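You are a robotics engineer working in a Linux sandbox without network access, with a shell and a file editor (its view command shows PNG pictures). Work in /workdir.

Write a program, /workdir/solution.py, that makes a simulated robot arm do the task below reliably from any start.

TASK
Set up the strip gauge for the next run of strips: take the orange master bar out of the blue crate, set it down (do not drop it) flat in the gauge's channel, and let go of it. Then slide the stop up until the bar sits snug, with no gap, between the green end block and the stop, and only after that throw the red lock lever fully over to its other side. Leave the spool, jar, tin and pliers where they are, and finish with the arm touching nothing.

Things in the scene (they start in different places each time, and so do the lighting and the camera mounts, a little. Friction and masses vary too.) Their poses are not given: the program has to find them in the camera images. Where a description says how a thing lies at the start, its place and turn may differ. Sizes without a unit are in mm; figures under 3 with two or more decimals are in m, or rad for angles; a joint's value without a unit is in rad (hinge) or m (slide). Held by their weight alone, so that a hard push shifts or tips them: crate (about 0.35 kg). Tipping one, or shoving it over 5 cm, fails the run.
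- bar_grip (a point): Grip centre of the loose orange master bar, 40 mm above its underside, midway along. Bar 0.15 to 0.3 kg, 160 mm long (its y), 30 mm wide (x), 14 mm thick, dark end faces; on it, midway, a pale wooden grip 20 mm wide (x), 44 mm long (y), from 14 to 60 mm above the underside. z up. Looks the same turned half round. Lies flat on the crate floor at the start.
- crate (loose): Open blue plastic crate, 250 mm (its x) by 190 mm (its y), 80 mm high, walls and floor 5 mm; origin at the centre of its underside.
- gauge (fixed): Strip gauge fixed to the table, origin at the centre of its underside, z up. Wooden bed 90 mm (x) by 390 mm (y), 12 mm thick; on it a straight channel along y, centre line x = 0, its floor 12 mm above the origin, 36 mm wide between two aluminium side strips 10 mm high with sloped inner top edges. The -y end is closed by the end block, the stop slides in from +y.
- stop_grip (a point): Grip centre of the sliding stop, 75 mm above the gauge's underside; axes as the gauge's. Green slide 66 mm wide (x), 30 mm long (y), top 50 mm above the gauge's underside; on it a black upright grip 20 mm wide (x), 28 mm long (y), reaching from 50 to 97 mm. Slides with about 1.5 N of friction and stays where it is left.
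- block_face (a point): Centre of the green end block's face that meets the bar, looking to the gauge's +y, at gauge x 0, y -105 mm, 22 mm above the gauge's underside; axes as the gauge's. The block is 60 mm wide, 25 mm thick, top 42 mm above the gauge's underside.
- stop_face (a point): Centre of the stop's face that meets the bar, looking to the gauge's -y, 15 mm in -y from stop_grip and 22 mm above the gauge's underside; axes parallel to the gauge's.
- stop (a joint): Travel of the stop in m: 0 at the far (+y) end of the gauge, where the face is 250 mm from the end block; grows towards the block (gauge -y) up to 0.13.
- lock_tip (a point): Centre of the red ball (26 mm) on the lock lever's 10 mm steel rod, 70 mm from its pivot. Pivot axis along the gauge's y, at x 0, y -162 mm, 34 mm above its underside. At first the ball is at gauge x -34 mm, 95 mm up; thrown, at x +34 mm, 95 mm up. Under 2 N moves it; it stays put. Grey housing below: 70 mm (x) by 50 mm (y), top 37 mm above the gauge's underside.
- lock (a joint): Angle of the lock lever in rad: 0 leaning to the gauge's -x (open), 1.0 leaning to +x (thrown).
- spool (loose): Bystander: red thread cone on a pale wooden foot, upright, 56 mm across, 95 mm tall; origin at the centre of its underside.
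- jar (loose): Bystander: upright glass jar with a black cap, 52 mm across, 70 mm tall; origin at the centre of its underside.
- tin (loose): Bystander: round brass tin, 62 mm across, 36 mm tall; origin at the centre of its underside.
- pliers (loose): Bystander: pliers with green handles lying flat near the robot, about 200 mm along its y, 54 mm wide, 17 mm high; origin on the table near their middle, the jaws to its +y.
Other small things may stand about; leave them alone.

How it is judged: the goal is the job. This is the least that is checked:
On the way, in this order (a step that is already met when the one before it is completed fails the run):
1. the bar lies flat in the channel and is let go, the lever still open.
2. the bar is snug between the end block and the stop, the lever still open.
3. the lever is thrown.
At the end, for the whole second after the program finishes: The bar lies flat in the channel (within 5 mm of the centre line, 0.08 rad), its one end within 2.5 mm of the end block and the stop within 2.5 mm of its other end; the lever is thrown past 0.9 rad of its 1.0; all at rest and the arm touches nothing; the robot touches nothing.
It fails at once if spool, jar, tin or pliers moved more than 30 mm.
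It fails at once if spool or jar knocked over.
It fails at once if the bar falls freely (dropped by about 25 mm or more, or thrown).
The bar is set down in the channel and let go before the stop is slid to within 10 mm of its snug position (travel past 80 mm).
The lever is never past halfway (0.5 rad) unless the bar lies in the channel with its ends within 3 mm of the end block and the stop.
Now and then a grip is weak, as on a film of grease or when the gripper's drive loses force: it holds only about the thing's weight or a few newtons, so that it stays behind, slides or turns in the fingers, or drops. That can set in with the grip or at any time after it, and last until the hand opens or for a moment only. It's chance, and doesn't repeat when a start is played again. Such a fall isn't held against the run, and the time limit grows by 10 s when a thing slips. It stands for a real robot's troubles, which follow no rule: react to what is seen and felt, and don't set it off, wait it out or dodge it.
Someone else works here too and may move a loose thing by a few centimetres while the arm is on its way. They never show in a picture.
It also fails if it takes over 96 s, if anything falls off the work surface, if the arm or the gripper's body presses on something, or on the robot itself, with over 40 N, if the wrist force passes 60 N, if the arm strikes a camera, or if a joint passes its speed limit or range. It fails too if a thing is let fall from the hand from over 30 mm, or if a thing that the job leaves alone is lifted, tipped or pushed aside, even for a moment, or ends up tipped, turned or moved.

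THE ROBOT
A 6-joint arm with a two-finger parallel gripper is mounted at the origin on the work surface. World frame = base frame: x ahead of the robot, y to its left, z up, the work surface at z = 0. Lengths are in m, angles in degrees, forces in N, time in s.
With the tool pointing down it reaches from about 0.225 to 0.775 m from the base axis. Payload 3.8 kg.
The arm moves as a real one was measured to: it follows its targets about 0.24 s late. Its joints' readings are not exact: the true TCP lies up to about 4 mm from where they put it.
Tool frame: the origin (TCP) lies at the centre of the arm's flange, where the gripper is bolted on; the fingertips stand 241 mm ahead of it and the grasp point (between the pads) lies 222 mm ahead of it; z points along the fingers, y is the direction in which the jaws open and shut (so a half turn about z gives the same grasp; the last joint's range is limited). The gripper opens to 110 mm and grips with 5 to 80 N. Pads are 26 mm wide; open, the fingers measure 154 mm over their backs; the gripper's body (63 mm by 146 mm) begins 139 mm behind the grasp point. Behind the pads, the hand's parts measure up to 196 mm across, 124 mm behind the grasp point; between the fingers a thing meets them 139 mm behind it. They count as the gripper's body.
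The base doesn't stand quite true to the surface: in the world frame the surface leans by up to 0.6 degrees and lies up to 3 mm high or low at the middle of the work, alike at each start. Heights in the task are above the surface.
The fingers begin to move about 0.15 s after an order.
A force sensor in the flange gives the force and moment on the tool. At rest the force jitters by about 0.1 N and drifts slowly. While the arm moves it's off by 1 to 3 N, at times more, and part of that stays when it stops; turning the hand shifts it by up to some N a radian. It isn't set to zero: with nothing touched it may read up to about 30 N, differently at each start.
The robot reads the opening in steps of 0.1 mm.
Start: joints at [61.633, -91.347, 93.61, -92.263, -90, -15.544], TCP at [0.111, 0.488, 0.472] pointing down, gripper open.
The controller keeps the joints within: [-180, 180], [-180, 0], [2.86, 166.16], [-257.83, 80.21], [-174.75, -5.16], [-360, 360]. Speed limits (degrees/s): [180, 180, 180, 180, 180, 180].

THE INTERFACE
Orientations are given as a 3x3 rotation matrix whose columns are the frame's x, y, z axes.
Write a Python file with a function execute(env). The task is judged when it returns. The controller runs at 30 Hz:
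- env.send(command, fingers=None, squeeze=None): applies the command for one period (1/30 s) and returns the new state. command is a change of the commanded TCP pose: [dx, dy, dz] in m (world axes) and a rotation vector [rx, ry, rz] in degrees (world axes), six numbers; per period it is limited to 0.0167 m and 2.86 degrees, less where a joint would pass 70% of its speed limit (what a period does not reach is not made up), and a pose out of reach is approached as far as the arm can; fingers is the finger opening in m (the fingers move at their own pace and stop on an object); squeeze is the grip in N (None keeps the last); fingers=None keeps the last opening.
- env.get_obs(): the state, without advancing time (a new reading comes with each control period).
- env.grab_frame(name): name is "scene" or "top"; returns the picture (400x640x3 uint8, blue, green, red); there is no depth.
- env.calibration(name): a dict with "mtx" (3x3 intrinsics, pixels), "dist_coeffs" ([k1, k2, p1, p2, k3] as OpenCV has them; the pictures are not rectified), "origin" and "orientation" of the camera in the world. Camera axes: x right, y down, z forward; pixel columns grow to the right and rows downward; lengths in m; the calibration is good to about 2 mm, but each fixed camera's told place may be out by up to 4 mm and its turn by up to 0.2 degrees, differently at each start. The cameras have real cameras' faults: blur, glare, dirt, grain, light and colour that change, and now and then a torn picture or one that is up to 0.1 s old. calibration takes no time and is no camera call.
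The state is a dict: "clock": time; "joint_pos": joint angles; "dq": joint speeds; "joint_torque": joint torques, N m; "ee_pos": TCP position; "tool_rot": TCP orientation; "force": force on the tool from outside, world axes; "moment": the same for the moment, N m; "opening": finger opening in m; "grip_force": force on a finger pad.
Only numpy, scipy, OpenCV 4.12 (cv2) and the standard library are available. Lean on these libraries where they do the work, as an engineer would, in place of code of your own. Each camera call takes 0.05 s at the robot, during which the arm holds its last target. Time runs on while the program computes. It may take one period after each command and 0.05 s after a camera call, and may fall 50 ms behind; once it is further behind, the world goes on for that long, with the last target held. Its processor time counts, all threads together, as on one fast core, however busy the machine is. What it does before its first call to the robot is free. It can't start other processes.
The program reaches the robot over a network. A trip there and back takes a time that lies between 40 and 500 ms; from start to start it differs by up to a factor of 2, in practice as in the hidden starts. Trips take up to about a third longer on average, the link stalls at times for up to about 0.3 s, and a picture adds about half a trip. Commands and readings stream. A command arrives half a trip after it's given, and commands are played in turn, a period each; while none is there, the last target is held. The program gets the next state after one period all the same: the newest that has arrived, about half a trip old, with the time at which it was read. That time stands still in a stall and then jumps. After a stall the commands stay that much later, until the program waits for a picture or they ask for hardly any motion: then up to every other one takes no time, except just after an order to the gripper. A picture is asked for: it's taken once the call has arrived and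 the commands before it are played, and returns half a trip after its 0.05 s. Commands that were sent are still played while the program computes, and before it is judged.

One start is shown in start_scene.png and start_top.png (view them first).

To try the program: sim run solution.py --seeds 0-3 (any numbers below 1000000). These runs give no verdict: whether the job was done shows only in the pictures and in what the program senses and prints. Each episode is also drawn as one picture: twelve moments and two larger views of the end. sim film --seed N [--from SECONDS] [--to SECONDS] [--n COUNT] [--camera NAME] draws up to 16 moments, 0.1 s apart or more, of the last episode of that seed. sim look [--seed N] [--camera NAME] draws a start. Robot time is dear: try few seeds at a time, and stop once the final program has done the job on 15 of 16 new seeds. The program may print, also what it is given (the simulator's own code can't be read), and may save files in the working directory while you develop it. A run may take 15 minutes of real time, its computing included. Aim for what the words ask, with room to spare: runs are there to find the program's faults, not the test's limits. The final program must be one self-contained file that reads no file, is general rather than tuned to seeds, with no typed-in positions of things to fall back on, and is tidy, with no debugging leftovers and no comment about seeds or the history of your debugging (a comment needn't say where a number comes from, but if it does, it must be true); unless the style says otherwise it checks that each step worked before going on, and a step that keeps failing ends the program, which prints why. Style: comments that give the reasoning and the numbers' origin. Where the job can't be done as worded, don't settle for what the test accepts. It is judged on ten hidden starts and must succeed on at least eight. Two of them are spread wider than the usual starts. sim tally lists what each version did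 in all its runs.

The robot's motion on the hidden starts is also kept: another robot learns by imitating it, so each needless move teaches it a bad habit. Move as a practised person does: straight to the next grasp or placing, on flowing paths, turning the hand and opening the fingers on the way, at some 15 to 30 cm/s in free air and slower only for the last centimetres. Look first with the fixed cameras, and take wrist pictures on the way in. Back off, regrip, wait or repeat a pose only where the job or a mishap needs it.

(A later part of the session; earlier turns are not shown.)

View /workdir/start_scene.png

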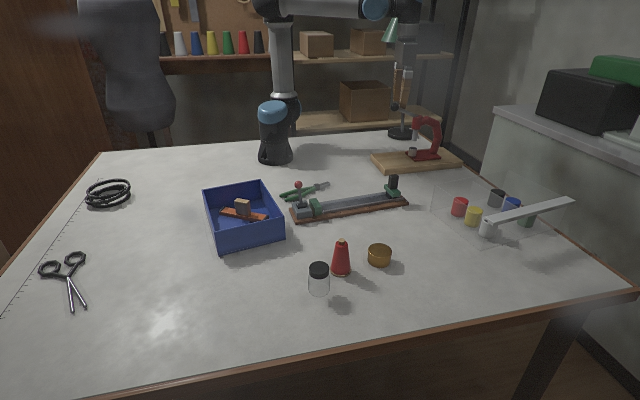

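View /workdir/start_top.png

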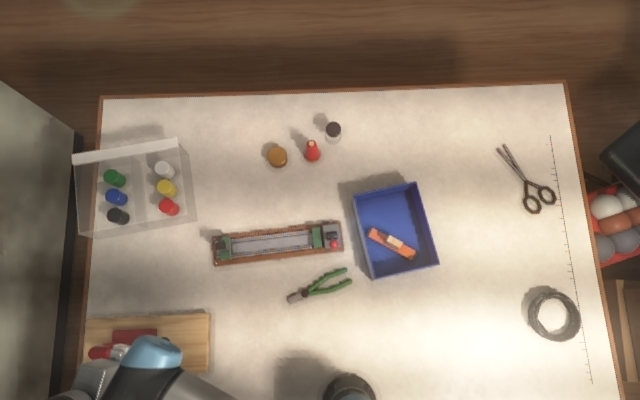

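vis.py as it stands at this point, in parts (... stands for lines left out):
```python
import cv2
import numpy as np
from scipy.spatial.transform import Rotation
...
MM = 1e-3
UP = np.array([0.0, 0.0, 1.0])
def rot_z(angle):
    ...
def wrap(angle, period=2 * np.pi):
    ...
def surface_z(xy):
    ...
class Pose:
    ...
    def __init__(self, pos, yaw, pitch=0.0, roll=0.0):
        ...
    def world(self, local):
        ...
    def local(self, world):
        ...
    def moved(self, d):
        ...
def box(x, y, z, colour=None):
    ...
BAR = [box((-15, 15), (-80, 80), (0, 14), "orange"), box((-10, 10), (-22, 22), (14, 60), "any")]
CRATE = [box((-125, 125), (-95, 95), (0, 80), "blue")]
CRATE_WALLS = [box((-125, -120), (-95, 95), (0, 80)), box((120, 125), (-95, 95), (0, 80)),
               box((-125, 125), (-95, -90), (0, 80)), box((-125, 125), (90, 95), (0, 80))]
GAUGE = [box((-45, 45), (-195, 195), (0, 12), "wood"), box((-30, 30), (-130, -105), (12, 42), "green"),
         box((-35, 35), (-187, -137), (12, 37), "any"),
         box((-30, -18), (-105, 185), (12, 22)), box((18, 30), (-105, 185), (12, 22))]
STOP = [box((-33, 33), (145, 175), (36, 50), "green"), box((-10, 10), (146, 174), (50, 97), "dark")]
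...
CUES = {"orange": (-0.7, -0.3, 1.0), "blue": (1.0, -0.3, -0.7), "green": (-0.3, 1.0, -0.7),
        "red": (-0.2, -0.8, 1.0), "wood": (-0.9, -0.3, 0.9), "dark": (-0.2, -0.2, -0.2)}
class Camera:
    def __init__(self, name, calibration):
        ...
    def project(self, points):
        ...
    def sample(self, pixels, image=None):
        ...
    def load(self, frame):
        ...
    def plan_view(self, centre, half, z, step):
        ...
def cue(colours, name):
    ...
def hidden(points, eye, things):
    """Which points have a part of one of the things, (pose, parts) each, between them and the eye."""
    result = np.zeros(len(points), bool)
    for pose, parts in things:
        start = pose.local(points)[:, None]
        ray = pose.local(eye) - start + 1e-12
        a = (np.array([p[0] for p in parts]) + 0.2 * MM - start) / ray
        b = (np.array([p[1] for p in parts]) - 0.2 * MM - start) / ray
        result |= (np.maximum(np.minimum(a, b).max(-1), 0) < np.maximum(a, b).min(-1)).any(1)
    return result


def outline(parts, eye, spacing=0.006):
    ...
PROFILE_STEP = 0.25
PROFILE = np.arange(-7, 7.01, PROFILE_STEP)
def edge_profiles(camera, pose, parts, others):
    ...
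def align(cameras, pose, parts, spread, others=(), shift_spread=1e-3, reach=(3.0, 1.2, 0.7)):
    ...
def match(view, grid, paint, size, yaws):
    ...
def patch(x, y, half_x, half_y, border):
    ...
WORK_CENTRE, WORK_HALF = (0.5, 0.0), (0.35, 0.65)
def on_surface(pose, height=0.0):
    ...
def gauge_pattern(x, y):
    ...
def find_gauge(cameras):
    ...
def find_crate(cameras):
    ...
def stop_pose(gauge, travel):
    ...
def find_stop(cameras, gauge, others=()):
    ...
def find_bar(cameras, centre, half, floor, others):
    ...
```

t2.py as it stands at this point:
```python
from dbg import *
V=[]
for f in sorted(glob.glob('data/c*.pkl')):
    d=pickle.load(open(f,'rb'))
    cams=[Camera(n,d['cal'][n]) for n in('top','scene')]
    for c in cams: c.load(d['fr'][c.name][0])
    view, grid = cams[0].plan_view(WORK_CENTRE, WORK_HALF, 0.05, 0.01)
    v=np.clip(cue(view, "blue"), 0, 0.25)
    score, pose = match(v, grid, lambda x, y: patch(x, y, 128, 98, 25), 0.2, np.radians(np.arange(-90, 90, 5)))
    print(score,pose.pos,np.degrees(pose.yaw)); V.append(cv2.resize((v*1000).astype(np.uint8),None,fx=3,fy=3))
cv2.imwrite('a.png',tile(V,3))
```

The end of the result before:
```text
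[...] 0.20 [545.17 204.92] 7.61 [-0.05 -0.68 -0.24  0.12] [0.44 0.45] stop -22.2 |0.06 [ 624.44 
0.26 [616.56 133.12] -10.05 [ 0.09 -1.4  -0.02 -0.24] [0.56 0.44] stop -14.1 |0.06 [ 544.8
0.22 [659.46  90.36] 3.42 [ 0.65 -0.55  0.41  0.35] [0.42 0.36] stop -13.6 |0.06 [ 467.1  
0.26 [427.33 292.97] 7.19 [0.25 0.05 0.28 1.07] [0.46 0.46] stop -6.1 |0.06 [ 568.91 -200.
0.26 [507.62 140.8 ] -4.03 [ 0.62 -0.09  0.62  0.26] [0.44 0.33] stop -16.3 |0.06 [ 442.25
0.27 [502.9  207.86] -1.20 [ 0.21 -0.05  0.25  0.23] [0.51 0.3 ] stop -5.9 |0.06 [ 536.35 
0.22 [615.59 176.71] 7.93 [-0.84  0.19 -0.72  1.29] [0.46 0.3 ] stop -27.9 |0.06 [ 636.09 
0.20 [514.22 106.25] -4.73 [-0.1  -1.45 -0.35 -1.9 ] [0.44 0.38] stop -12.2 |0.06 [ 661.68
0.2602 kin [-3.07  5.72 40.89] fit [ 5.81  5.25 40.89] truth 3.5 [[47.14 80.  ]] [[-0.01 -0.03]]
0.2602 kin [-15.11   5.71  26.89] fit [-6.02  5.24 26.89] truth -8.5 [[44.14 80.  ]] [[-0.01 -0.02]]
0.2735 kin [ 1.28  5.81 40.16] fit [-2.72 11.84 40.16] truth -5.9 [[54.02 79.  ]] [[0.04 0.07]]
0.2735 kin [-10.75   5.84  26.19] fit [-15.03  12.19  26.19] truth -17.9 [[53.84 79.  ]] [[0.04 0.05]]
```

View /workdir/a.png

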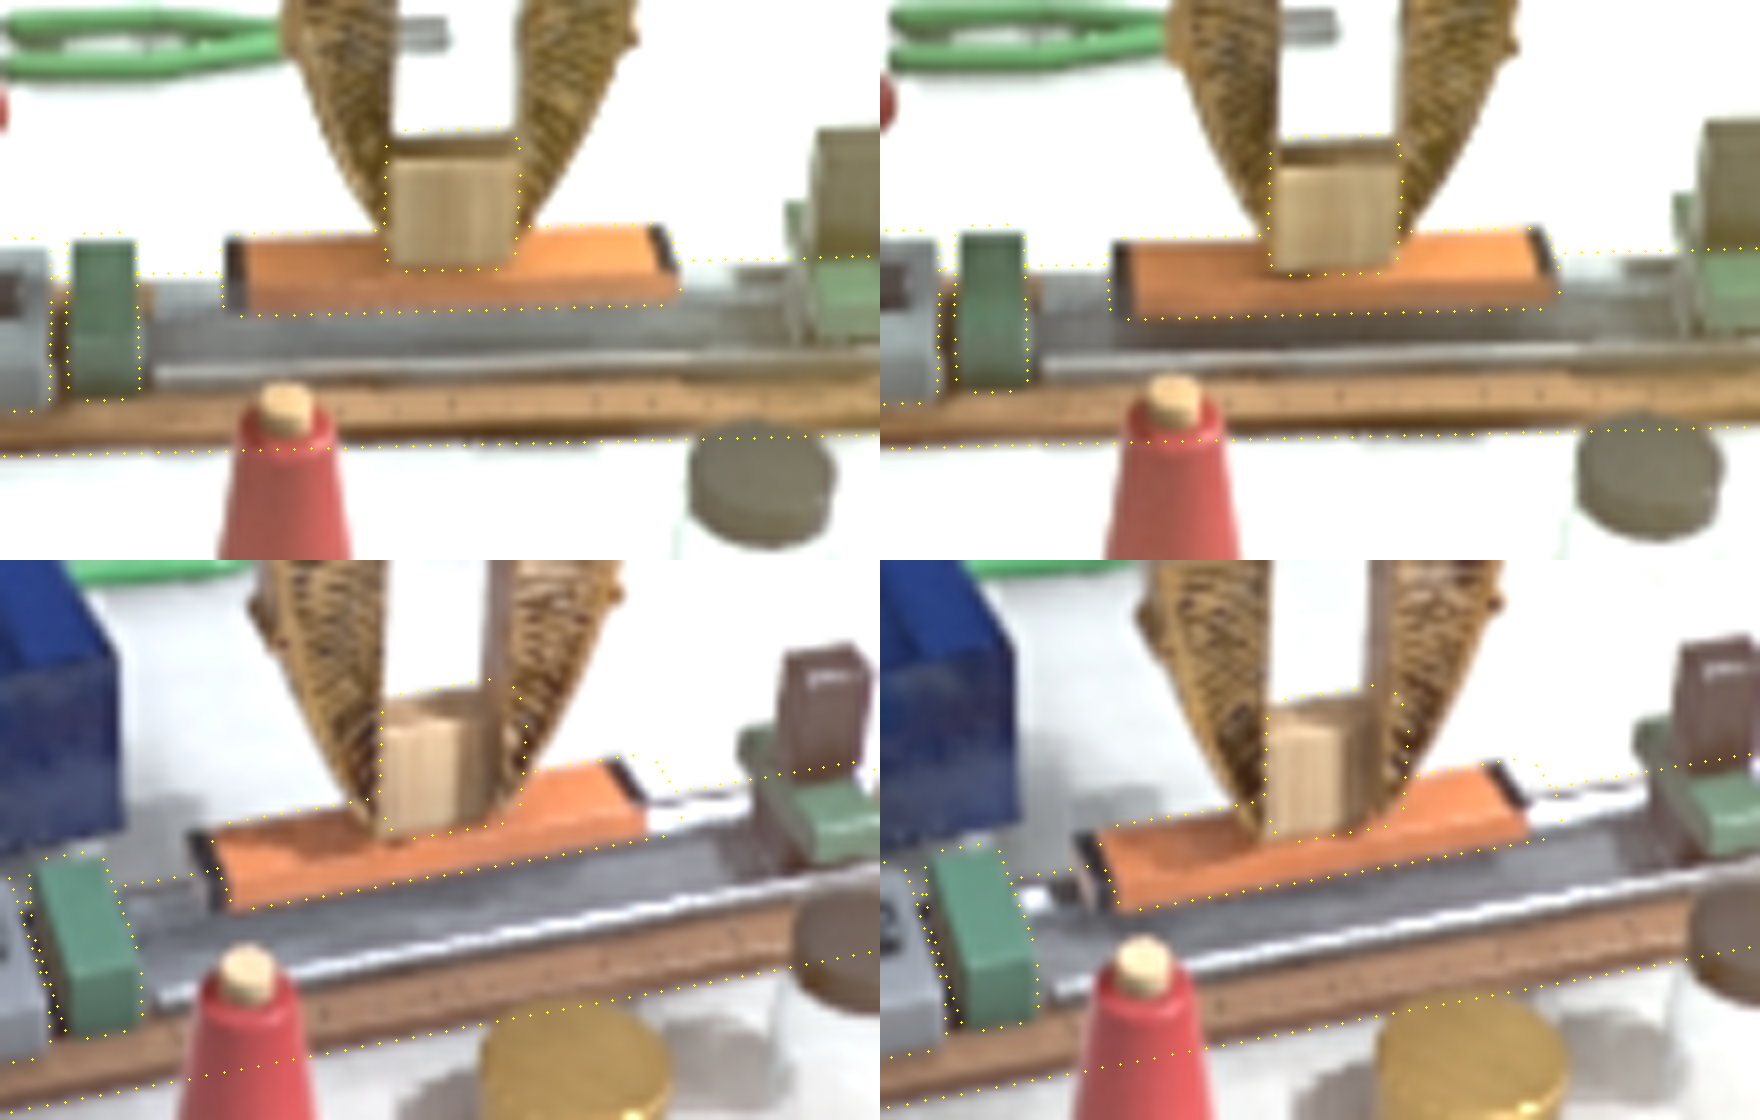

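```bash
cd /workdir; cat > solution.py <<'E'
"""Set up the strip gauge: master bar into the channel, stop up snug, lock lever over.

Every grasp is made with the jaws along the thing's y. On the bar this keeps the fingers within its
own outline, so it can be taken from beside a crate wall; at the gauge the hand then keeps one heading
for the bar, the stop and the lever. Things are found by fitting box models to the cameras' pictures.
The arm hides whatever it works on from the top camera, so looks at close range use the scene camera.
Lengths are in m and angles in rad, except in box() and where a number is multiplied by MM.
"""
import itertools

import cv2
import numpy as np
from scipy.spatial.transform import Rotation

cv2.setNumThreads(1)

MM = 1e-3
UP = np.array([0.0, 0.0, 1.0])
TRIES = 4


class Failure(Exception):
    """A step that cannot be completed."""


# ---------------------------------------------------------------------------------------- geometry

def surface_z(point):
    """Height of the surface as the arm reads it: a plane through four fingertip touches, which
    repeated to 0.1 mm between starts."""
    return 0.0018 + 0.0074 * (point[0] - 0.5) + 0.0008 * point[1]


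def wrap(angle, period=2 * np.pi):
    return (angle + period / 2) % period - period / 2


def turned(vector, yaw):
    return Rotation.from_rotvec(yaw * UP).apply(vector)


class Pose:
    """Place and heading of a thing; pitch turns it about its own x, roll about its own y."""

    def __init__(self, pos, yaw, pitch=0.0, roll=0.0):
        self.pos, self.yaw, self.pitch, self.roll = np.array(pos, float), yaw, pitch, roll
        self.rot = Rotation.from_euler("ZXY", [yaw, pitch, roll]).as_matrix()

    def world(self, local):
        return np.asarray(local) @ self.rot.T + self.pos

    def local(self, world):
        return (np.asarray(world) - self.pos) @ self.rot

    def moved(self, x=0.0, y=0.0, z=0.0, yaw=0.0, pitch=0.0, roll=0.0):
        """x and y are level shifts along the heading's axes, z is vertical."""
        return Pose(self.pos + turned([x, y, z], self.yaw), self.yaw + yaw, self.pitch + pitch, self.roll + roll)

    def at_height(self, z):
        return self.moved(z=z - self.pos[2])

    def numbers(self):
        return np.array([*self.pos, self.yaw, self.pitch, self.roll])


def on_surface(pose, height=0.0):
    return pose.at_height(surface_z(pose.pos) + height)


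def box(x, y, z, colour=None):
    """A part, from its ranges in mm. colour names the cue its outline shows in; a part without one
    only hides others."""
    low, high = np.transpose([x, y, z]) * MM
    return low, high, colour


def corners(part):
    return np.array(list(itertools.product(*zip(part[0], part[1]))))


# Sizes are the task's, except: the bar's 6 mm dark ends, the slide's underside and the strips' length
# were read off the pictures; the strips' section (a ledge 8 mm above the channel's floor, then a
# slope to 12 mm) was felt out with the bar.
BAR = [box((-15, 15), (-74, 74), (0, 14), "orange"), box((-10, 10), (-22, 22), (14, 60), "any")]
CRATE = [box((-125, 125), (-95, 95), (0, 80), "blue")]
CRATE_WALLS = [box((-125, -120), (-95, 95), (0, 80)), box((120, 125), (-95, 95), (0, 80)),
               box((-125, 125), (-95, -90), (0, 80)), box((-125, 125), (90, 95), (0, 80))]
GAUGE = [box((-45, 45), (-195, 195), (0, 12), "wood"), box((-30, 30), (-130, -105), (12, 42), "green"),
         box((-35, 35), (-187, -137), (12, 37), "any"),
         box((-31, -18), (-105, 185), (12, 20)), box((18, 31), (-105, 185), (12, 20)),
         box((-31, -25), (-105, 185), (20, 24)), box((25, 31), (-105, 185), (20, 24))]
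STOP = [box((-33, 33), (145, 175), (36, 50), "green"), box((-10, 10), (146, 174), (50, 97), "dark")]

CRATE_FLOOR, CHANNEL_FLOOR = 5 * MM, 12 * MM
BLOCK_FACE_Y, STOP_GRIP_Y, BAR_LENGTH = -105 * MM, 160 * MM, 160 * MM
SNUG_TRAVEL = 90 * MM
BAR_GRIP, STOP_GRIP, BALL = 44 * MM, 28 * MM, 26 * MM   # widths between the jaws


def ball_place(angle):
    """The ball's centre in the gauge's frame; the lever stands upright at half its 1 rad."""
    return np.array([0.070 * np.sin(angle - 0.5), -0.162, 0.034 + 0.070 * np.cos(angle - 0.5)])


def hand_parts(opening):
    """The tapered fingers and the gripper's body, about the grasp point, z towards the wrist."""
    inner = opening / MM / 2
    fingers = [box((-13, 13), sorted((side * inner, side * (inner + thickness))), z)
               for side in (-1, 1) for thickness, z in ((8, (-19, 0)), (22, (0, 40)), (40, (40, 124)))]
    return fingers + [box((-32, 32), (-98, 98), (124, 222))]


def hidden(points, eye, things):
    """Which points have a part of one of the things, (pose, parts) each, between them and the eye."""
    result = np.zeros(len(points), bool)
    skin = 0.2 * MM   # so that a point on a part's surface is not hidden by that surface
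    for pose, parts in things:
        start = pose.local(points)[:, None]
        ray = pose.local(eye) - start + 1e-12
        a = (np.array([part[0] for part in parts]) + skin - start) / ray
        b = (np.array([part[1] for part in parts]) - skin - start) / ray
        result |= (np.maximum(np.minimum(a, b).max(-1), 0) < np.maximum(a, b).min(-1)).any(1)
    return result


# ------------------------------------------------------------------------------------------ vision

# Weights on blue, green and red that come out high inside a part of that colour.
CUES = {"orange": (-0.7, -0.3, 1.0), "blue": (1.0, -0.3, -0.7), "green": (-0.3, 1.0, -0.7),
        "red": (-0.2, -0.8, 1.0), "wood": (-0.9, -0.3, 0.9), "dark": (-0.2, -0.2, -0.2)}
WORK_CENTRE, WORK_HALF = (0.5, 0.0), (0.35, 0.65)   # the surface ahead of the robot and within its reach
PROFILE_STEP = 0.25
PROFILE = np.arange(-7, 7.01, PROFILE_STEP)         # pixels across an outline
EDGE_OFFSETS = PROFILE[3:-3]                        # edges are differences over 6 steps, the blur's width


def cue(colours, name):
    """How strongly colours show a cue, however brightly they are lit."""
    return colours @ np.float32(CUES[name]) / (colours.mean(-1) + np.float32(0.15))


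class Camera:
    def __init__(self, env, name):
        self.env, self.name = env, name
        calibration = env.calibration(name)
        self.mtx, self.dist = np.array(calibration["mtx"]), np.array(calibration["dist_coeffs"], float)
        self.origin, self.rot = np.array(calibration["origin"]), np.array(calibration["orientation"])
        self.shift = np.zeros(2)   # pixels; takes up the calibration's error so that the cameras agree
        self.image = self.first_image = None

    def project(self, points):
        # Written out because cv2.projectPoints also builds a Jacobian, too slow for whole plan views.
        p = (np.asarray(points) - self.origin) @ self.rot
        x, y = p[..., 0] / p[..., 2], p[..., 1] / p[..., 2]
        k1, k2, p1, p2, k3 = self.dist
        r2 = x * x + y * y
        radial = 1 + r2 * (k1 + r2 * (k2 + r2 * k3))
        u = x * radial + 2 * p1 * x * y + p2 * (r2 + 2 * x * x)
        v = y * radial + p1 * (r2 + 2 * y * y) + 2 * p2 * x * y
        return np.stack([u, v], -1) * np.diag(self.mtx)[:2] + self.mtx[:2, 2] + self.shift

    def sample(self, pixels, image=None):
        return cv2.remap(self.image if image is None else image, pixels.astype(np.float32), None,
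                         cv2.INTER_LINEAR, borderMode=cv2.BORDER_REPLICATE)

    def look(self):
        """Take a picture and scale its colours so that the work surface is white."""
        self.image = cv2.GaussianBlur(self.env.grab_frame(self.name).astype(np.float32), (0, 0), 0.6)
        surface = self.sample(self.project(level_grid((0.55, 0), (0.25, 0.5), 0, 0.03))).reshape(-1, 3)
        lit = surface[surface.sum(1) >= np.median(surface.sum(1))]   # leaves out the arm and the things
        self.image /= np.maximum(np.median(lit, 0), 10)

    def plan_view(self, grid, colour, limit, image=None):
        """A colour cue of the picture as it falls on a level grid."""
        return np.clip(cue(self.sample(self.project(grid), image), colour), 0, limit)


def level_grid(centre, half, z, step):
    """World points at height z, rows along x and columns along y."""
    xs, ys = (c + np.arange(-h, h, step) for c, h in zip(centre, half))
    return np.stack(np.meshgrid(xs, ys, [z], indexing="ij"), -1)[:, :, 0]


def outline(parts, eye):
    """Points 6 mm apart on the parts' outlines as seen from eye: place, direction, part's centre, cue."""
    places, tangents, centres, colours = [], [], [], []
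    for low, high, colour in parts:
        if colour is None:
            continue
        ends, facing = np.array([low, high]), np.array([eye < low, eye > high])
        for axis, side_i, side_j in np.ndindex(3, 2, 2):
            i, j = (axis + 1) % 3, (axis + 2) % 3
            if facing[side_i, i] != facing[side_j, j]:
                count = max(int((high - low)[axis] / 0.006) - 1, 1)
                edge = np.linspace(low, high, count + 2)[1:-1]
                edge[:, i], edge[:, j] = ends[side_i, i], ends[side_j, j]
                places.append(edge)
                tangents += [np.eye(3)[axis]] * count
                centres += [(low + high) / 2] * count
                colours += [colour] * count
    return np.vstack(places), np.array(tangents), np.array(centres), np.array(colours)


def edge_profiles(camera, pose, parts, others):
    """For each visible outline point: edge strength (0 to 1) at EDGE_OFFSETS, place, outward normal."""
    points = outline(parts, pose.local(camera.origin))
    seen = ~hidden(pose.world(points[0]), camera.origin, [(pose, parts), *others])
    if not seen.any():
        return np.zeros((0, len(EDGE_OFFSETS))), np.zeros((0, 3)), np.zeros((0, 2))
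    places, tangents, centres, colours = (column[seen] for column in points)
    pixel = camera.project(pose.world(places))
    along = camera.project(pose.world(places + MM * tangents)) - pixel
    length = np.linalg.norm(along, axis=1, keepdims=True) + 1e-9
    along /= length
    normal = along[:, ::-1] * [1, -1]
    normal *= np.sign(np.sum(normal * (pixel - camera.project(pose.world(centres))), 1, keepdims=True))
    across = pixel[:, None] + PROFILE[:, None] * normal[:, None]
    profile = sum(camera.sample(across + k * along[:, None]) for k in (-1, 0, 1)) / 3
    fall = profile[:, :-6] - profile[:, 6:]
    # Shadows change brightness rather than colour, so brightness counts for less.
    strength = np.linalg.norm(fall - 0.6 * fall.mean(-1, keepdims=True), axis=-1)
    for colour in set(colours) - {"any"}:
        strength[colours == colour] = np.maximum(fall[colours == colour] @ np.float32(CUES[colour]), 0)
    strength /= strength.max(1, keepdims=True) + 0.1
    # An edge seen end-on (under 0.25 pixel per mm) crowds its points into few pixels.
    return strength * np.minimum(length / 0.25, 1), places, normal


def best_fitting(cameras, poses, parts, others):
    """Index of the pose whose outline lies on the most edge."""
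    near = abs(EDGE_OFFSETS) < 0.8
    return int(np.argmax([sum(edge_profiles(camera, pose, parts, others)[0][:, near].sum() for camera in cameras)
                          for pose in poses]))


def align(cameras, pose, parts, others=(), windows=(3.0, 1.2, 0.7), shift=0.0, **spread):
    """Move a pose until the parts' outlines lie on the pictures' edges.

    spread says how far each of x, y, z, yaw, pitch, roll may be out; the others are held. shift says
    the same, in pixels, for each camera's picture as a whole, and what is found for it is kept. Each
    outline point is drawn to the strong edges within a window that narrows in steps. Returns the pose
    and its support, the outline's mean edge weight: about 0.5 on the thing, under 0.2 beside it."""
    names = list(spread)
    scale = np.array([*spread.values()] + [shift + 1e-9] * 2 * len(cameras))
    total = np.zeros(len(scale))
    for window in windows:
        strengths, slopes = [], []
        nudged = [pose.moved(**{name: 1e-4}) for name in names]
        for k, camera in enumerate(cameras):
            strength, places, normal = edge_profiles(camera, pose, parts, others)
            pixel = camera.project(pose.world(places))
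            slope = np.zeros((len(places), len(scale)))
            for i, other in enumerate(nudged):
                slope[:, i] = np.sum((camera.project(other.world(places)) - pixel) * normal, 1) / 1e-4
            slope[:, len(names) + 2 * k:len(names) + 2 * k + 2] = normal
            strengths.append(strength ** 2)
            slopes.append(slope * scale)
        strength, slope = np.vstack(strengths), np.vstack(slopes)
        step = np.zeros(len(scale))
        for _ in range(8):
            pull = strength * np.exp(-0.5 * ((EDGE_OFFSETS - (slope @ step)[:, None]) / window) ** 2)
            weight = pull.sum(1) * PROFILE_STEP / window
            target = pull @ EDGE_OFFSETS / (pull.sum(1) + 1e-9)
            step = np.linalg.solve((slope.T * weight) @ slope + np.eye(len(scale)),
                                   slope.T @ (weight * target) - total)
        total += step
        pose = pose.moved(**dict(zip(names, step * scale)))
        for camera, change in zip(cameras, (step * scale)[len(names):].reshape(-1, 2)):
            camera.shift = camera.shift + change
    return pose, weight.sum() / max(len(weight), 1)


def silhouette_pattern(camera, pose, parts, z, step, size):
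    """Pattern for a plan view at height z: the mean over the parts' silhouette less that round it."""
    n = int(size / step)
    mask = np.zeros((2 * n + 1, 2 * n + 1), np.uint8)
    for part in parts:
        rays = pose.world(corners(part)) - camera.origin
        flat = camera.origin + rays * (z - camera.origin[2]) / rays[:, 2:]
        cells = ((flat - pose.pos)[:, 1::-1] / step + n) * 16
        cv2.fillConvexPoly(mask, cv2.convexHull(cells.astype(np.int32)), 1, shift=4)
    ring = cv2.dilate(mask, np.ones((7, 7))) - mask
    return mask / mask.sum() - ring / ring.sum()


def match(view, grid, poses, pattern):
    """Slide each pose's pattern over a plan view. Returns the best pose, put where it matched."""
    best_score, best = -np.inf, None
    for pose in poses:
        score = cv2.filter2D(view, -1, pattern(pose).astype(np.float32), borderType=cv2.BORDER_CONSTANT)
        _, value, _, (column, row) = cv2.minMaxLoc(score)
        if value > best_score:
            best_score, best = value, Pose([*grid[row, column, :2], pose.pos[2]], pose.yaw, roll=pose.roll)
    return best


def headings(pose, span, step):
    return [pose.moved(yaw=turn) for turn in np.radians(np.arange(-span, span, step))]


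def find_gauge(top, scene):
    """The bed's two wooden margins give the gauge's line, the green end block its direction."""
    step = 0.007
    grid = level_grid(WORK_CENTRE, WORK_HALF, CHANNEL_FLOOR, step)
    cells = np.mgrid[-32:33, -32:33] * step / MM

    def margins(pose):
        x, y = abs(np.tensordot(pose.rot[:2, :2].T, cells, 1))
        wood = (31 < x) & (x < 45) & (y < 195)
        rest = (x < 62) & (y < 212) & ~wood
        return wood / wood.sum() - rest / rest.sum()

    line = on_surface(match(top.plan_view(grid, "orange", 0.4), grid, headings(Pose([0, 0, 0], 0), 90, 4), margins))
    starts = [line.moved(yaw=turn).moved(y=y) for turn in (0, np.pi) for y in np.arange(-0.03, 0.031, 0.006)]
    rough = align([top], starts[best_fitting([top], starts, GAUGE, ())], GAUGE, x=0.02, y=0.02, yaw=0.1)[0]
    # 4 mm and 0.2 degrees of calibration error each come to a little over one pixel.
    return align([top, scene], on_surface(rough), GAUGE, shift=1.0, x=0.02, y=0.02, yaw=0.1)


def find_travel(cameras, gauge, others=()):
    """The stop's travel and the fit's support."""
    others = [(gauge, GAUGE), *others]
    poses = [gauge.moved(y=-travel) for travel in np.arange(0, 0.131, 0.005)]
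    pose, support = align(cameras, poses[best_fitting(cameras, poses, STOP, others)], STOP, others,
                          windows=(1.2, 0.7), y=0.005)
    return -gauge.local(pose.pos)[1], support


def find_lever(camera, gauge):
    """The lever's angle: where on its arc a ball-sized spot is redder than its surroundings."""
    angles = np.arange(-0.2, 1.21, 0.02)
    centres = gauge.world([ball_place(angle) for angle in angles])
    turns = np.arange(12) * np.pi / 6
    circle = np.outer(np.cos(turns), camera.rot[:, 0]) + np.outer(np.sin(turns), camera.rot[:, 1])
    inside, outside = (camera.plan_view(centres[:, None] + radius * circle, "red", 0.5).mean(1)
                       for radius in (0.35 * BALL, 0.65 * BALL))
    return angles[np.argmax(inside - outside)]


def find_crate(top, scene):
    """The crate is by far the largest blue patch."""
    grid = level_grid(WORK_CENTRE, WORK_HALF, 0.045, 0.005)
    blue = cv2.morphologyEx((top.plan_view(grid, "blue", 1) > 0.14).astype(np.uint8), cv2.MORPH_OPEN, np.ones((3, 3)))
    contours = cv2.findContours(blue, cv2.RETR_EXTERNAL, cv2.CHAIN_APPROX_NONE)[0]
    if not contours:
        return None, 0.0
    columns, rows = max(contours, key=cv2.contourArea)[:, 0].T
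    centre, size, angle = cv2.minAreaRect(grid[rows, columns, :2].astype(np.float32))
    pose = Pose([*centre, 0], np.radians(angle + 90 * (size[0] < size[1])))
    return align([top, scene], on_surface(pose), CRATE, x=0.02, y=0.02, yaw=0.1)


def search_crate(camera, near):
    """The crate's pose after it may have been moved by a few centimetres."""
    step, z = 0.008, 0.04
    grid = level_grid(near.pos, (0.3, 0.3), z, step)
    pose = match(camera.plan_view(grid, "blue", 0.25), grid, headings(near, 20, 5),
                 lambda pose: silhouette_pattern(camera, pose, CRATE, z, step, 0.25))
    return align([camera], on_surface(pose), CRATE, x=0.02, y=0.02, yaw=0.1)[0]


def search_bar(camera, poses, half, crate, blind=()):
    """Rough pose of the bar near the given poses. Outside the crate only what has turned orange since
    the first picture counts, which rules out wood and brass; what the blind things hide is left out."""
    step, z = 0.004, poses[0].pos[2] + 0.014
    grid = level_grid(poses[0].pos, (half, half), z, step)
    points = grid.reshape(-1, 3)
    outside = ~hidden(points, camera.origin, [(crate, CRATE)]).reshape(grid.shape[:2])
    view = camera.plan_view(grid, "orange", 0.7) - outside * camera.plan_view(grid, "orange", 0.7, camera.first_image)
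    view[(view < 0) | hidden(points, camera.origin, blind).reshape(view.shape)] = 0
    return match(view, grid, poses, lambda pose: silhouette_pattern(camera, pose, BAR, z, step, 0.12))


# ------------------------------------------------------------------------------------------ motion

PERIOD = 1 / 30
GRASP_AHEAD = 0.222
TOOL_TO_HAND = np.diag([-1.0, 1.0, -1.0])   # the hand's frame has z towards the wrist, y along the jaws
FREE_SPEED, CARRY_SPEED, RISE_SPEED = 0.29, 0.25, 0.18
TURN_SPEED = np.radians(75)                 # the controller's limit is 86 degrees/s
# A sideways force at the fingertips shows far more cleanly in the moment than in the force. Pushing on
# the stop gave 0.335 N m per N.
SENSOR_LEVER = 0.335


class Arm:
    """Moves the grasp point. Readings show a command about 0.45 s after it is given, and the arm is
    stiff (about 8 N/mm), so contacts are made slowly or through fingers that give way."""

    def __init__(self, env):
        self.env, self.state = env, env.get_obs()
        self.fingers = self.squeeze = None
        self.target = self.measured()
        self.start_yaw = self.target.yaw
        self.history = []

    def measured(self, near_yaw=0.0):
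        rot = np.array(self.state["tool_rot"]) @ TOOL_TO_HAND
        yaw, pitch, roll = Rotation.from_matrix(rot).as_euler("ZXY")
        return Pose(self.state["ee_pos"] - GRASP_AHEAD * rot[:, 2], near_yaw + wrap(yaw - near_yaw), pitch, roll)

    def heading(self, yaw, period=np.pi):
        """The equivalent of yaw that needs the least turning, within half a turn of the start so that
        the last joint stays well inside its range."""
        options = self.start_yaw + wrap(yaw + np.array([0, period]) - self.start_yaw)
        return options[np.argmin(abs(options - self.target.yaw))]

    def step(self, pose):
        shift = pose.world(GRASP_AHEAD * UP) - self.target.world(GRASP_AHEAD * UP)
        turn = Rotation.from_matrix(pose.rot @ self.target.rot.T).as_rotvec(degrees=True)
        self.state = self.env.send([*shift, *turn], self.fingers, self.squeeze)
        self.target = pose
        self.history.append(self.state)

    def hold(self, seconds, until=lambda: False):
        for _ in range(round(seconds / PERIOD)):
            if until():
                break
            self.step(self.target)
        return until()

    def move(self, legs, until=lambda: False, blend=0.45):
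        """Go through legs of (pose, speed). The straight legs are smoothed over blend seconds, which
        rounds the corners and ramps the speed. Returns True if until() ended the move."""
        knots, times = [self.target.numbers()], [0.0]
        for pose, speed in legs:
            change = pose.numbers() - knots[-1]
            times.append(times[-1] + max(np.linalg.norm(change[:3]) / speed, np.linalg.norm(change[3:]) / TURN_SPEED, 1e-6))
            knots.append(pose.numbers())
        window = np.hanning(round(blend / PERIOD) + 1)[1:-1]
        clock = np.arange(2 - len(window), times[-1] / PERIOD + len(window)) * PERIOD
        path = np.transpose([np.convolve(np.interp(clock, times, column), window / window.sum(), "valid")
                             for column in np.transpose(knots)])
        for numbers in path:
            velocity = numbers - self.target.numbers()
            self.step(Pose(numbers[:3], *numbers[3:]))
            if until():
                self.brake(velocity)
                return True
        return False

    def brake(self, velocity):
        """Run out at 2 m/s2; at contact speeds this is a dead stop."""
        for share in np.linspace(1, 0, int(np.linalg.norm(velocity[:3]) / PERIOD ** 2 / 2) + 2)[1:-1]:
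            numbers = self.target.numbers() + share * velocity
            self.step(Pose(numbers[:3], *numbers[3:]))

    def arrived(self, within=0.5 * MM):
        return np.linalg.norm(self.measured().pos - self.target.pos) < within

    def press(self, legs, felt, blend=0.3):
        """Move until felt(), waiting at the end for the arm to catch up. Returns felt()."""
        return self.move(legs, felt, blend) or self.hold(0.8, lambda: felt() or self.arrived(0.3 * MM)) and felt()

    def resync(self):
        """In free air: what the controller could not reach is not made up, so take over the reading."""
        if not self.hold(1.2, lambda: self.arrived(1.5 * MM)):
            self.target = self.measured(self.target.yaw)

    def open(self, opening):
        """The fingers start 0.15 s after the order and need about 0.1 s; the arm lags 0.24 s anyway."""
        self.fingers = opening
        self.hold(0.1)

    def close(self, squeeze):
        """Order the grip once the arm, which lags more than the fingers do, has nearly arrived."""
        self.hold(0.1)
        self.fingers, self.squeeze = 0.0, squeeze
        self.hold(PERIOD)

    def holds(self, width):
        return abs(self.state["opening"] - width) < 5 * MM

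    def gripped(self, width):
        return self.hold(1.2, lambda: self.holds(width) and self.state["grip_force"] > 0.6 * self.squeeze)

    def side_force(self, direction):
        """Force on the fingertips along a level direction, up to the sensor's offset."""
        return np.cross(UP, self.state["moment"]) @ direction / SENSOR_LEVER


# ----------------------------------------------------------------------------------------- the job

FINGERTIP = 19 * MM       # beyond the grasp point
BAR_HOLD = 43 * MM        # grasp point above the bar's underside: the tips stay 10 mm above its top
BAR_SQUEEZE = 20.0        # N: holds ten times the bar's weight, yet lets it slide below the wrist's limit
BAR_OPENING = 92 * MM     # 24 mm spare each side, the fingers' backs still within the bar's length
SMALL_OPENING = 62 * MM   # 17 mm spare each side of the stop's grip or the ball
CLEAR_HEIGHT = 0.130      # above the surface: 20 mm over the ball, the tallest thing passed over
SEEN = 0.3                # support above which a fit is believed


class Job:
    def __init__(self, env):
        self.arm = Arm(env)
        self.top, self.scene = self.cameras = [Camera(env, "top"), Camera(env, "scene")]
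        self.gauge = self.crate = self.bar = self.travel = None
        self.hold_point = self.hold_roll = None   # the hand in the held bar's frame
        self.lead = 0.0   # how far along the gauge's y the hand is ahead of its reading, to the cameras

    def run(self):
        self.survey()
        self.load_bar()
        self.close_stop()
        self.throw_lever()

    # ---- seeing

    def look(self):
        for camera in self.cameras:
            camera.look()

    def fixtures(self):
        return [(self.crate, CRATE_WALLS), (self.gauge, GAUGE)]

    def hand(self):
        return self.arm.target, hand_parts(self.arm.state["opening"])

    def survey(self):
        for _ in range(TRIES):
            self.look()
            for camera in self.cameras:
                camera.first_image, camera.shift = camera.image, np.zeros(2)
            self.gauge, gauge_support = find_gauge(self.top, self.scene)
            self.travel, stop_support = find_travel(self.cameras, self.gauge)
            self.crate, crate_support = find_crate(self.top, self.scene)
            if min(gauge_support, stop_support, crate_support) < 0.2:
                continue
            rough = search_bar(self.top, headings(on_surface(self.crate, CRATE_FLOOR), 90, 6), 0.16, self.crate)
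            self.bar, support = align(self.cameras, on_surface(rough, CRATE_FLOOR), BAR, self.fixtures(),
                                      x=0.01, y=0.01, yaw=0.1)
            print("DBG survey", self.gauge.numbers(), self.travel, self.bar.numbers(), gauge_support, stop_support, crate_support, support)
            if support > SEEN:
                return
        raise Failure("the gauge, the crate and the bar could not all be made out in the pictures")

    def bar_from_scene(self, start):
        return align([self.scene], start, BAR, self.fixtures(), windows=(2.0, 1.0, 0.7), x=0.006, y=0.006, yaw=0.05)

    def confirm_bar(self):
        """With the hand above the bar, see whether it has been moved, and follow it if so. Returns
        False if the scene camera alone cannot tell where it is."""
        before, support_before = self.bar_from_scene(self.bar)
        self.scene.look()
        now, support = self.bar_from_scene(self.bar)
        print("DBG confirm", (now.numbers() - before.numbers()) * 1e3, support_before, support)
        if np.linalg.norm(now.pos - before.pos) < 2.5 * MM and support > 0.75 * support_before:
            return True
        self.crate = search_crate(self.scene, self.crate)
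        rough = search_bar(self.scene, headings(self.bar, 42, 6), 0.18, self.crate, [self.hand()])
        now, support = self.bar_from_scene(self.bar_from_scene(rough)[0])
        print("DBG moved", (now.numbers() - before.numbers()) * 1e3, support)
        if support > 0.4:
            self.bar = now
        return support > 0.4

    def relocate_bar(self, near):
        """Step aside so that both cameras see the place, and find the bar however it has come to lie."""
        arm = self.arm
        arm.open(BAR_OPENING)
        # The forearm trails on the clockwise side of the hand, so that way a short step is enough.
        for aside in (-0.25, 0.4):
            post = Pose(turned(near, aside / np.hypot(*near[:2])), arm.target.yaw).at_height(CLEAR_HEIGHT + 0.04)
            arm.move([(arm.target.at_height(post.pos[2]), RISE_SPEED), (post, FREE_SPEED)])
            arm.resync()
            self.look()
            self.crate = search_crate(self.scene, self.crate)
            fits = []
            for roll, span, height in ((0.0, 90, 5 * MM), (np.pi / 2, 180, 20 * MM)):
                poses = headings(on_surface(Pose(near, 0.0, roll=roll), height), span, 8)
                rough = search_bar(self.top, poses, 0.22, self.crate, [self.hand()])
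                # The top camera leaves the height open; the scene camera settles it.
                ray = self.top.origin - rough.pos
                for rise in np.arange(0, 0.05, 0.012):
                    start = Pose(rough.pos + rise * ray / ray[2], rough.yaw, roll=roll)
                    fits.append(align(self.cameras, start, BAR, self.fixtures(), windows=(3.0, 2.0, 1.2, 0.7),
                                      x=0.01, y=0.01, z=0.01, yaw=0.1, pitch=0.1, roll=0.15))
            self.bar, support = max(fits, key=lambda fit: fit[1])
            print("DBG relocate", self.bar.numbers(), [round(f[1], 2) for f in fits])
            if support > SEEN:
                return
        raise Failure("the bar was lost and could not be found again")

    def seat_pose(self, y):
        return self.gauge.moved(y=y, z=CHANNEL_FLOOR)

    def is_seated(self, bar):
        """Whether a pose is one of lying flat between the strips. With one edge on a strip's ledge the
        bar would be rolled by 0.27 rad and 4 mm high; with one end on it, pitched by 0.05 rad."""
        x, _, z = self.gauge.local(bar.pos)
        print("DBG seated", self.gauge.local(bar.pos) * 1e3, wrap(bar.yaw - self.gauge.yaw, np.pi), bar.pitch, bar.roll)
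        return (abs(x) < 6 * MM and abs(z - CHANNEL_FLOOR) < 4 * MM and abs(bar.roll) < 0.15
                and abs(bar.pitch) < 0.04 and abs(wrap(bar.yaw - self.gauge.yaw, np.pi)) < 0.06)

    def see_seated(self, cameras, y):
        """Fit the bar where it should lie in the channel, at about y."""
        others = [(self.gauge, GAUGE), self.hand()]
        poses = [self.seat_pose(y + dy) for dy in np.arange(-0.012, 0.0121, 0.004)]
        bar, support = align(cameras, poses[best_fitting(cameras, poses, BAR, others)], BAR, others,
                             windows=(2.0, 1.0, 0.7), x=0.002, y=0.005, z=0.003, yaw=0.01, pitch=0.03, roll=0.1)
        self.bar = bar
        print("DBG support", support)
        return self.is_seated(bar) and support > SEEN

    # ---- the bar

    def load_bar(self):
        """Bring the bar into the channel. Ends with the hand closing on the stop's grip, from where
        the bar is checked."""
        arm = self.arm
        for _ in range(TRIES):
            if not self.is_seated(self.bar):
                lost_at = self.fetch_bar()
                if lost_at is not None:
                    self.relocate_bar(lost_at)
                    continue
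            self.reach_stop()
            self.scene.look()
            if self.see_seated([self.scene], self.gauge.local(self.bar.pos)[1]):
                return
            print("The bar does not seem to lie flat in the channel.")
            arm.open(SMALL_OPENING)
            self.relocate_bar(self.bar.pos)
        raise Failure("the bar could not be brought to lie flat in the channel")

    def fetch_bar(self):
        """Pick the bar up, carry it over and set it down. Returns None, or where it was lost."""
        arm = self.arm
        for _ in range(TRIES):
            if not self.pick_bar():
                print("The bar is not where it was seen.")
                return self.bar.pos
            if self.carry_bar():
                return None if self.set_down() else self.bar.pos
            print("The bar slipped out of the fingers.")
            if np.linalg.norm((arm.measured().pos - self.bar.pos)[:2]) > 0.01:
                return arm.measured().pos
        raise Failure("the bar keeps slipping out of the fingers")

    def plan_grasp(self):
        """The hand's pose on the bar's grip. A bar that has fallen on its side is taken with the hand
        leaning half-way, and set down with it leaning as far the other way."""
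        yaw = self.arm.heading(self.bar.yaw)
        sign = np.sign(np.cos(yaw - self.bar.yaw))
        bar = Pose(self.bar.pos, yaw, sign * self.bar.pitch, sign * self.bar.roll)
        lean = bar.roll if abs(bar.roll) < 0.6 else bar.roll / 2
        grasp = Pose(bar.world(BAR_HOLD * UP), yaw, bar.pitch, lean)
        lowest = grasp.world(corners(hand_parts(BAR_GRIP)[0]))[:, 2].min()
        grasp = grasp.moved(z=max(0, bar.world(corners(BAR[0]))[:, 2].min() + 3 * MM - lowest))
        self.hold_point, self.hold_roll = bar.local(grasp.pos), lean - bar.roll
        return grasp

    def pick_bar(self):
        arm = self.arm
        arm.fingers = BAR_OPENING
        grasp = self.plan_grasp()
        # The last look is taken as late as can be, the fingertips 25 mm over the crate's rim.
        hover = grasp.at_height(max(0.125, grasp.pos[2] + 0.06))
        if np.linalg.norm((arm.target.pos - hover.pos)[:2]) > 0.03:
            arm.move([(hover.at_height(CLEAR_HEIGHT + 0.04), FREE_SPEED), (hover, RISE_SPEED)])
        else:
            arm.move([(hover, RISE_SPEED)])
        if not self.confirm_bar():
            return False
        grasp = self.plan_grasp()
        arm.move([(grasp.at_height(hover.pos[2]), 0.12), (grasp.moved(z=0.02), 0.13), (grasp, 0.07)], blend=0.35)
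        for _ in range(2):
            arm.close(BAR_SQUEEZE)
            if arm.gripped(BAR_GRIP):
                return True
            arm.open(BAR_OPENING)
            arm.hold(0.8, lambda: arm.holds(BAR_OPENING))
        return False

    def hand_for(self, y):
        """The hand's pose that puts the held bar on the channel's floor at y."""
        if self.hold_roll:
            # A leaning hand must lean towards the robot, for reach and to leave the bar in view.
            yaw = self.arm.heading(self.gauge.yaw + np.pi * (self.hold_roll * self.gauge.pos @ self.gauge.rot[:, 0] > 0), 2 * np.pi)
        else:
            yaw = self.arm.heading(self.gauge.yaw)
        return Pose(Pose(self.seat_pose(y).pos, yaw).world(self.hold_point), yaw, roll=self.hold_roll)

    def landing_y(self):
        """10 mm off the end block, less if the stop is near; the stop pushes the bar home later."""
        return BLOCK_FACE_Y + BAR_LENGTH / 2 + min(10 * MM, (SNUG_TRAVEL - self.travel) / 2)

    def carry_bar(self):
        """Up, over and down to 40 mm above the channel's floor. Returns whether the bar is still held."""
        arm = self.arm
        seat = self.hand_for(self.landing_y())
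        high = CLEAR_HEIGHT + self.hold_point[2]
        arm.move([(arm.target.moved(z=0.01), 0.08), (arm.target.at_height(high), RISE_SPEED),
                  (seat.at_height(high), CARRY_SPEED), (seat.moved(z=0.04), 0.15)],
                 lambda: not arm.holds(BAR_GRIP), blend=0.5)
        arm.resync()
        return arm.holds(BAR_GRIP)

    def aim(self, seat):
        """Correct the seat by where the scene camera sees the held bar.

        That camera cannot tell a bar that hangs low from one that is nearer to it. The height is known
        from the grasp, so a small offset is taken as sideways; a larger one means the bar has slid in
        the fingers (or was taken up from its side), and is taken as height."""
        arm = self.arm
        self.scene.look()
        expected = self.seat_pose(self.landing_y())
        expected.pos += arm.measured().pos - seat.pos
        others = [(self.gauge, GAUGE), self.hand()]
        poses = [expected.moved(z=-sag) for sag in np.arange(-0.008, 0.037, 0.004)]
        seen, support = align([self.scene], poses[best_fitting([self.scene], poses, BAR, others)], BAR, others,
                              windows=(2.0, 1.0, 0.7), y=0.006, z=0.005, yaw=0.01)
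        if support < SEEN:
            return seat
        offset = expected.local(seen.pos)
        print("DBG aim", offset * 1e3, support)
        if abs(offset[2]) < 7 * MM and not self.hold_roll:
            ray = expected.local(self.scene.origin)
            offset -= (offset[2] + 1.5 * MM) * ray / ray[2]
            offset[0] *= 0.7
            offset[2] = 0
        self.lead = offset[1]
        print("DBG aim2", offset * 1e3)
        return Pose(seat.pos - expected.rot @ offset, seat.yaw, roll=seat.roll)

    def set_down(self):
        """Lower the bar until it bears on the channel's floor and let go. If it lands high, on a
        strip, shift it towards the middle and land again."""
        arm = self.arm
        seat = self.aim(self.hand_for(self.landing_y()))
        self.bar = self.seat_pose(self.landing_y())
        across = self.gauge.rot[:, 0]
        rest = {key: np.mean([state[key] for state in arm.history[-4:]], 0) for key in ("force", "moment")}

        def landed():
            return arm.state["force"][2] - rest["force"][2] > 4 or not arm.holds(BAR_GRIP)

        heights, side = [], 0
        for _ in range(TRIES + 1):
            # At 10 mm/s the delay lets a landing on a strip build up to about 30 N.
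            if not arm.press([(seat.moved(z=15 * MM), 0.07), (seat.moved(z=-0.3 * MM), 0.010)], landed):
                arm.press([(seat.moved(z=-6 * MM), 0.005)], landed)
            touch = arm.measured(seat.yaw)
            height = touch.pos[2] - seat.pos[2]
            print("DBG land", height * 1e3, arm.state["force"] - rest["force"])
            # Strips stop the bar 8 to 12 mm high. Higher still, it has slid down in the fingers; it is
            # let go where it rests and the cameras judge it.
            if height < max([4.5 * MM] + [h - 6 * MM for h in heights]) or height > 15 * MM or not arm.holds(BAR_GRIP):
                arm.open(SMALL_OPENING + 0.01)
                return arm.holds(BAR_GRIP)
            arm.history.clear()
            arm.move([(seat.moved(z=15 * MM), 0.05)], blend=0.15)
            arm.hold(0.8, lambda: not landed())
            peak = max(arm.history, key=lambda state: state["force"][2])
            lever = (peak["moment"] - rest["moment"]) @ self.gauge.rot[:, 1] / (peak["force"] - rest["force"])[2]
            # Moment per newton pressed was under 0.03 m on the strip nearer the robot and over 0.08 m
            # on the far one; the common part comes from the arm's flexing, so it turns with the arm.
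            neutral = 0.05 * across @ seat.pos / np.hypot(*seat.pos[:2])
            went_uphill = heights and height > heights[-1] + 1.5 * MM
            side = -side if went_uphill else np.sign(neutral - lever)
            heights.append(height)
            print("DBG side", lever, neutral, side)
            # The ledge lies 3 to 7 mm off the middle, the slope 7 to 11 mm.
            seat = Pose(seat.pos + side * (4.5 * MM if height < 10 * MM else 8.5 * MM) * across, seat.yaw, roll=seat.roll)
        raise Failure("the bar keeps landing on a side strip")

    # ---- the stop and the lever

    def at_gauge(self, local):
        return Pose(self.gauge.world(local - np.array([0, self.lead, 0])), self.arm.heading(self.gauge.yaw))

    def hop(self, goal, clear, opening):
        """From one grip to the next, the fingertips passing clear above the gauge's underside."""
        arm = self.arm
        z = self.gauge.pos[2] + clear + FINGERTIP
        arm.fingers = opening
        arm.move([(arm.target.at_height(max(z, arm.target.pos[2])), RISE_SPEED), (goal.at_height(z), CARRY_SPEED),
                  (goal, 0.11)], blend=0.4)

    def stop_grasp(self, travel):
        # 82 mm up keeps the fingertips 13 mm above the slide.
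        return self.at_gauge([0, STOP_GRIP_Y - travel, 0.082])

    def reach_stop(self):
        self.hop(self.stop_grasp(self.travel), 0.120, SMALL_OPENING)
        # A finger gives way at twice the squeeze, which caps the push on the bar at 20 N.
        self.arm.close(10.0)

    def reach_ball(self, angle):
        self.hop(self.at_gauge(ball_place(angle) + 4 * MM * UP), 0.125, SMALL_OPENING)
        # Under 2 N moves the lever; at its end the ball slides between the pads at about 10 N.
        self.arm.close(8.0)

    def push_stop(self):
        """Slide the gripped stop until it bears on the bar and the bar on the block. Returns whether
        that was felt where it should be."""
        arm = self.arm
        if not arm.gripped(STOP_GRIP):
            return False
        along = self.gauge.rot[:, 1]
        rest = arm.side_force(along)

        def blocked():
            # Sliding the stop and the bar together takes under 4 N.
            return arm.side_force(along) - rest > 8

        legs = [(self.stop_grasp(max(self.travel, SNUG_TRAVEL - 14 * MM)), 0.12),
                (self.stop_grasp(SNUG_TRAVEL + 2.5 * MM), 0.03)]
        felt = arm.press(legs, blocked) or arm.press([(self.stop_grasp(SNUG_TRAVEL + 9 * MM), 0.01)], blocked)
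        short = (arm.measured().pos - self.stop_grasp(SNUG_TRAVEL).pos) @ along
        print("DBG snug", felt, short * 1e3, arm.state["opening"], self.lead * 1e3)
        if not (felt and abs(short) < 6 * MM):
            return False
        # The touch tells where the gauge is along its y better than the cameras do.
        self.lead -= short
        return True

    def close_stop(self):
        """Make the bar snug. Ends with the hand closing on the lever's ball, from where both cameras
        see the bar and the stop."""
        arm = self.arm
        for _ in range(TRIES):
            felt = self.push_stop()
            arm.open(SMALL_OPENING)
            self.reach_ball(0.0)
            self.look()
            seated = self.see_seated(self.cameras, BLOCK_FACE_Y + BAR_LENGTH / 2 + 2 * MM)
            self.travel = find_travel(self.cameras, self.gauge, [(self.bar, BAR), self.hand()])[0]
            print("DBG travel", self.travel * 1e3)
            if felt and seated and abs(self.travel - SNUG_TRAVEL) < 2.5 * MM:
                return
            print("The bar is not yet snug.")
            arm.open(SMALL_OPENING)
            self.reach_stop()
        raise Failure("the bar could not be made snug, so the lever was left open")

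    def throw_lever(self):
        arm, angle = self.arm, 0.0
        across = self.gauge.rot[:, 0]
        for _ in range(TRIES):
            if arm.gripped(BALL):
                start, rest = arm.target, arm.side_force(across)
                # Follow the ball's arc to 3 mm past its end, slowing for the last centimetre.
                legs = [(Pose(start.pos + self.gauge.rot @ (ball_place(a) - ball_place(angle)), start.yaw),
                         0.09 if a < 0.9 else 0.03) for a in np.linspace(angle, 1.04, 14)[1:]]
                felt = arm.press(legs, lambda: arm.target.pos is not None and False)
                print("DBG lever", rest - arm.side_force(across))
            arm.open(SMALL_OPENING)
            arm.move([(arm.target.at_height(self.gauge.pos[2] + CLEAR_HEIGHT + FINGERTIP), 0.15)], blend=0.35)
            arm.hold(0.2)
            self.scene.look()
            angle = find_lever(self.scene, self.gauge)
            print("DBG angle", angle)
            if angle > 0.93:
                return
            print("The lever is not fully over.")
            angle = max(angle, 0.0)
            self.reach_ball(angle)
        raise Failure("the lever could not be thrown fully over")


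def execute(env):
    try:
        Job(env).run()
        print("Done: the bar is snug in the gauge and the lever is thrown.")
    except Failure as failure:
        print("Stopped:", failure)
E
cat > t5.py <<'E'
import pickle,glob,time,numpy as np
from solution import *
np.set_printoptions(precision=4,suppress=True,linewidth=200)
class Env:
    def __init__(s,d): s.d=d
    def calibration(s,n): return s.d['cal'][n]
    def get_obs(s): return s.d['obs']
    def grab_frame(s,n): return s.d['fr'][n][0]
for f in sorted(glob.glob('data/c*.pkl')):
    j=Job(Env(pickle.load(open(f,'rb')))); t=time.time(); j.survey(); t=time.time()-t
    b=j.bar; j.crate=search_crate(j.scene,j.crate)
    r=search_bar(j.scene, headings(j.bar.moved(.03,.02,yaw=.2), 42, 6), 0.18, j.crate); n,s=j.bar_from_scene(j.bar_from_scene(r)[0])
    print('   t %.2f lever'%t,find_lever(j.scene,j.gauge).round(2),find_lever(j.top,j.gauge).round(2),'scene search',(n.numbers()-b.numbers())[:4]*1e3,s)
E
python3 t5.py
```

```text
Traceback (most recent call last):
  File "/workdir/t5.py", line 10, in <module>
    j=Job(Env(pickle.load(open(f,'rb')))); t=time.time(); j.survey(); t=time.time()-t
                                                          ~~~~~~~~^^
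  File "/workdir/solution.py", line 535, in survey
    raise Failure("the gauge, the crate and the bar could not all be made out in the pictures")
solution.Failure: the gauge, the crate and the bar could not all be made out in the pictures
```

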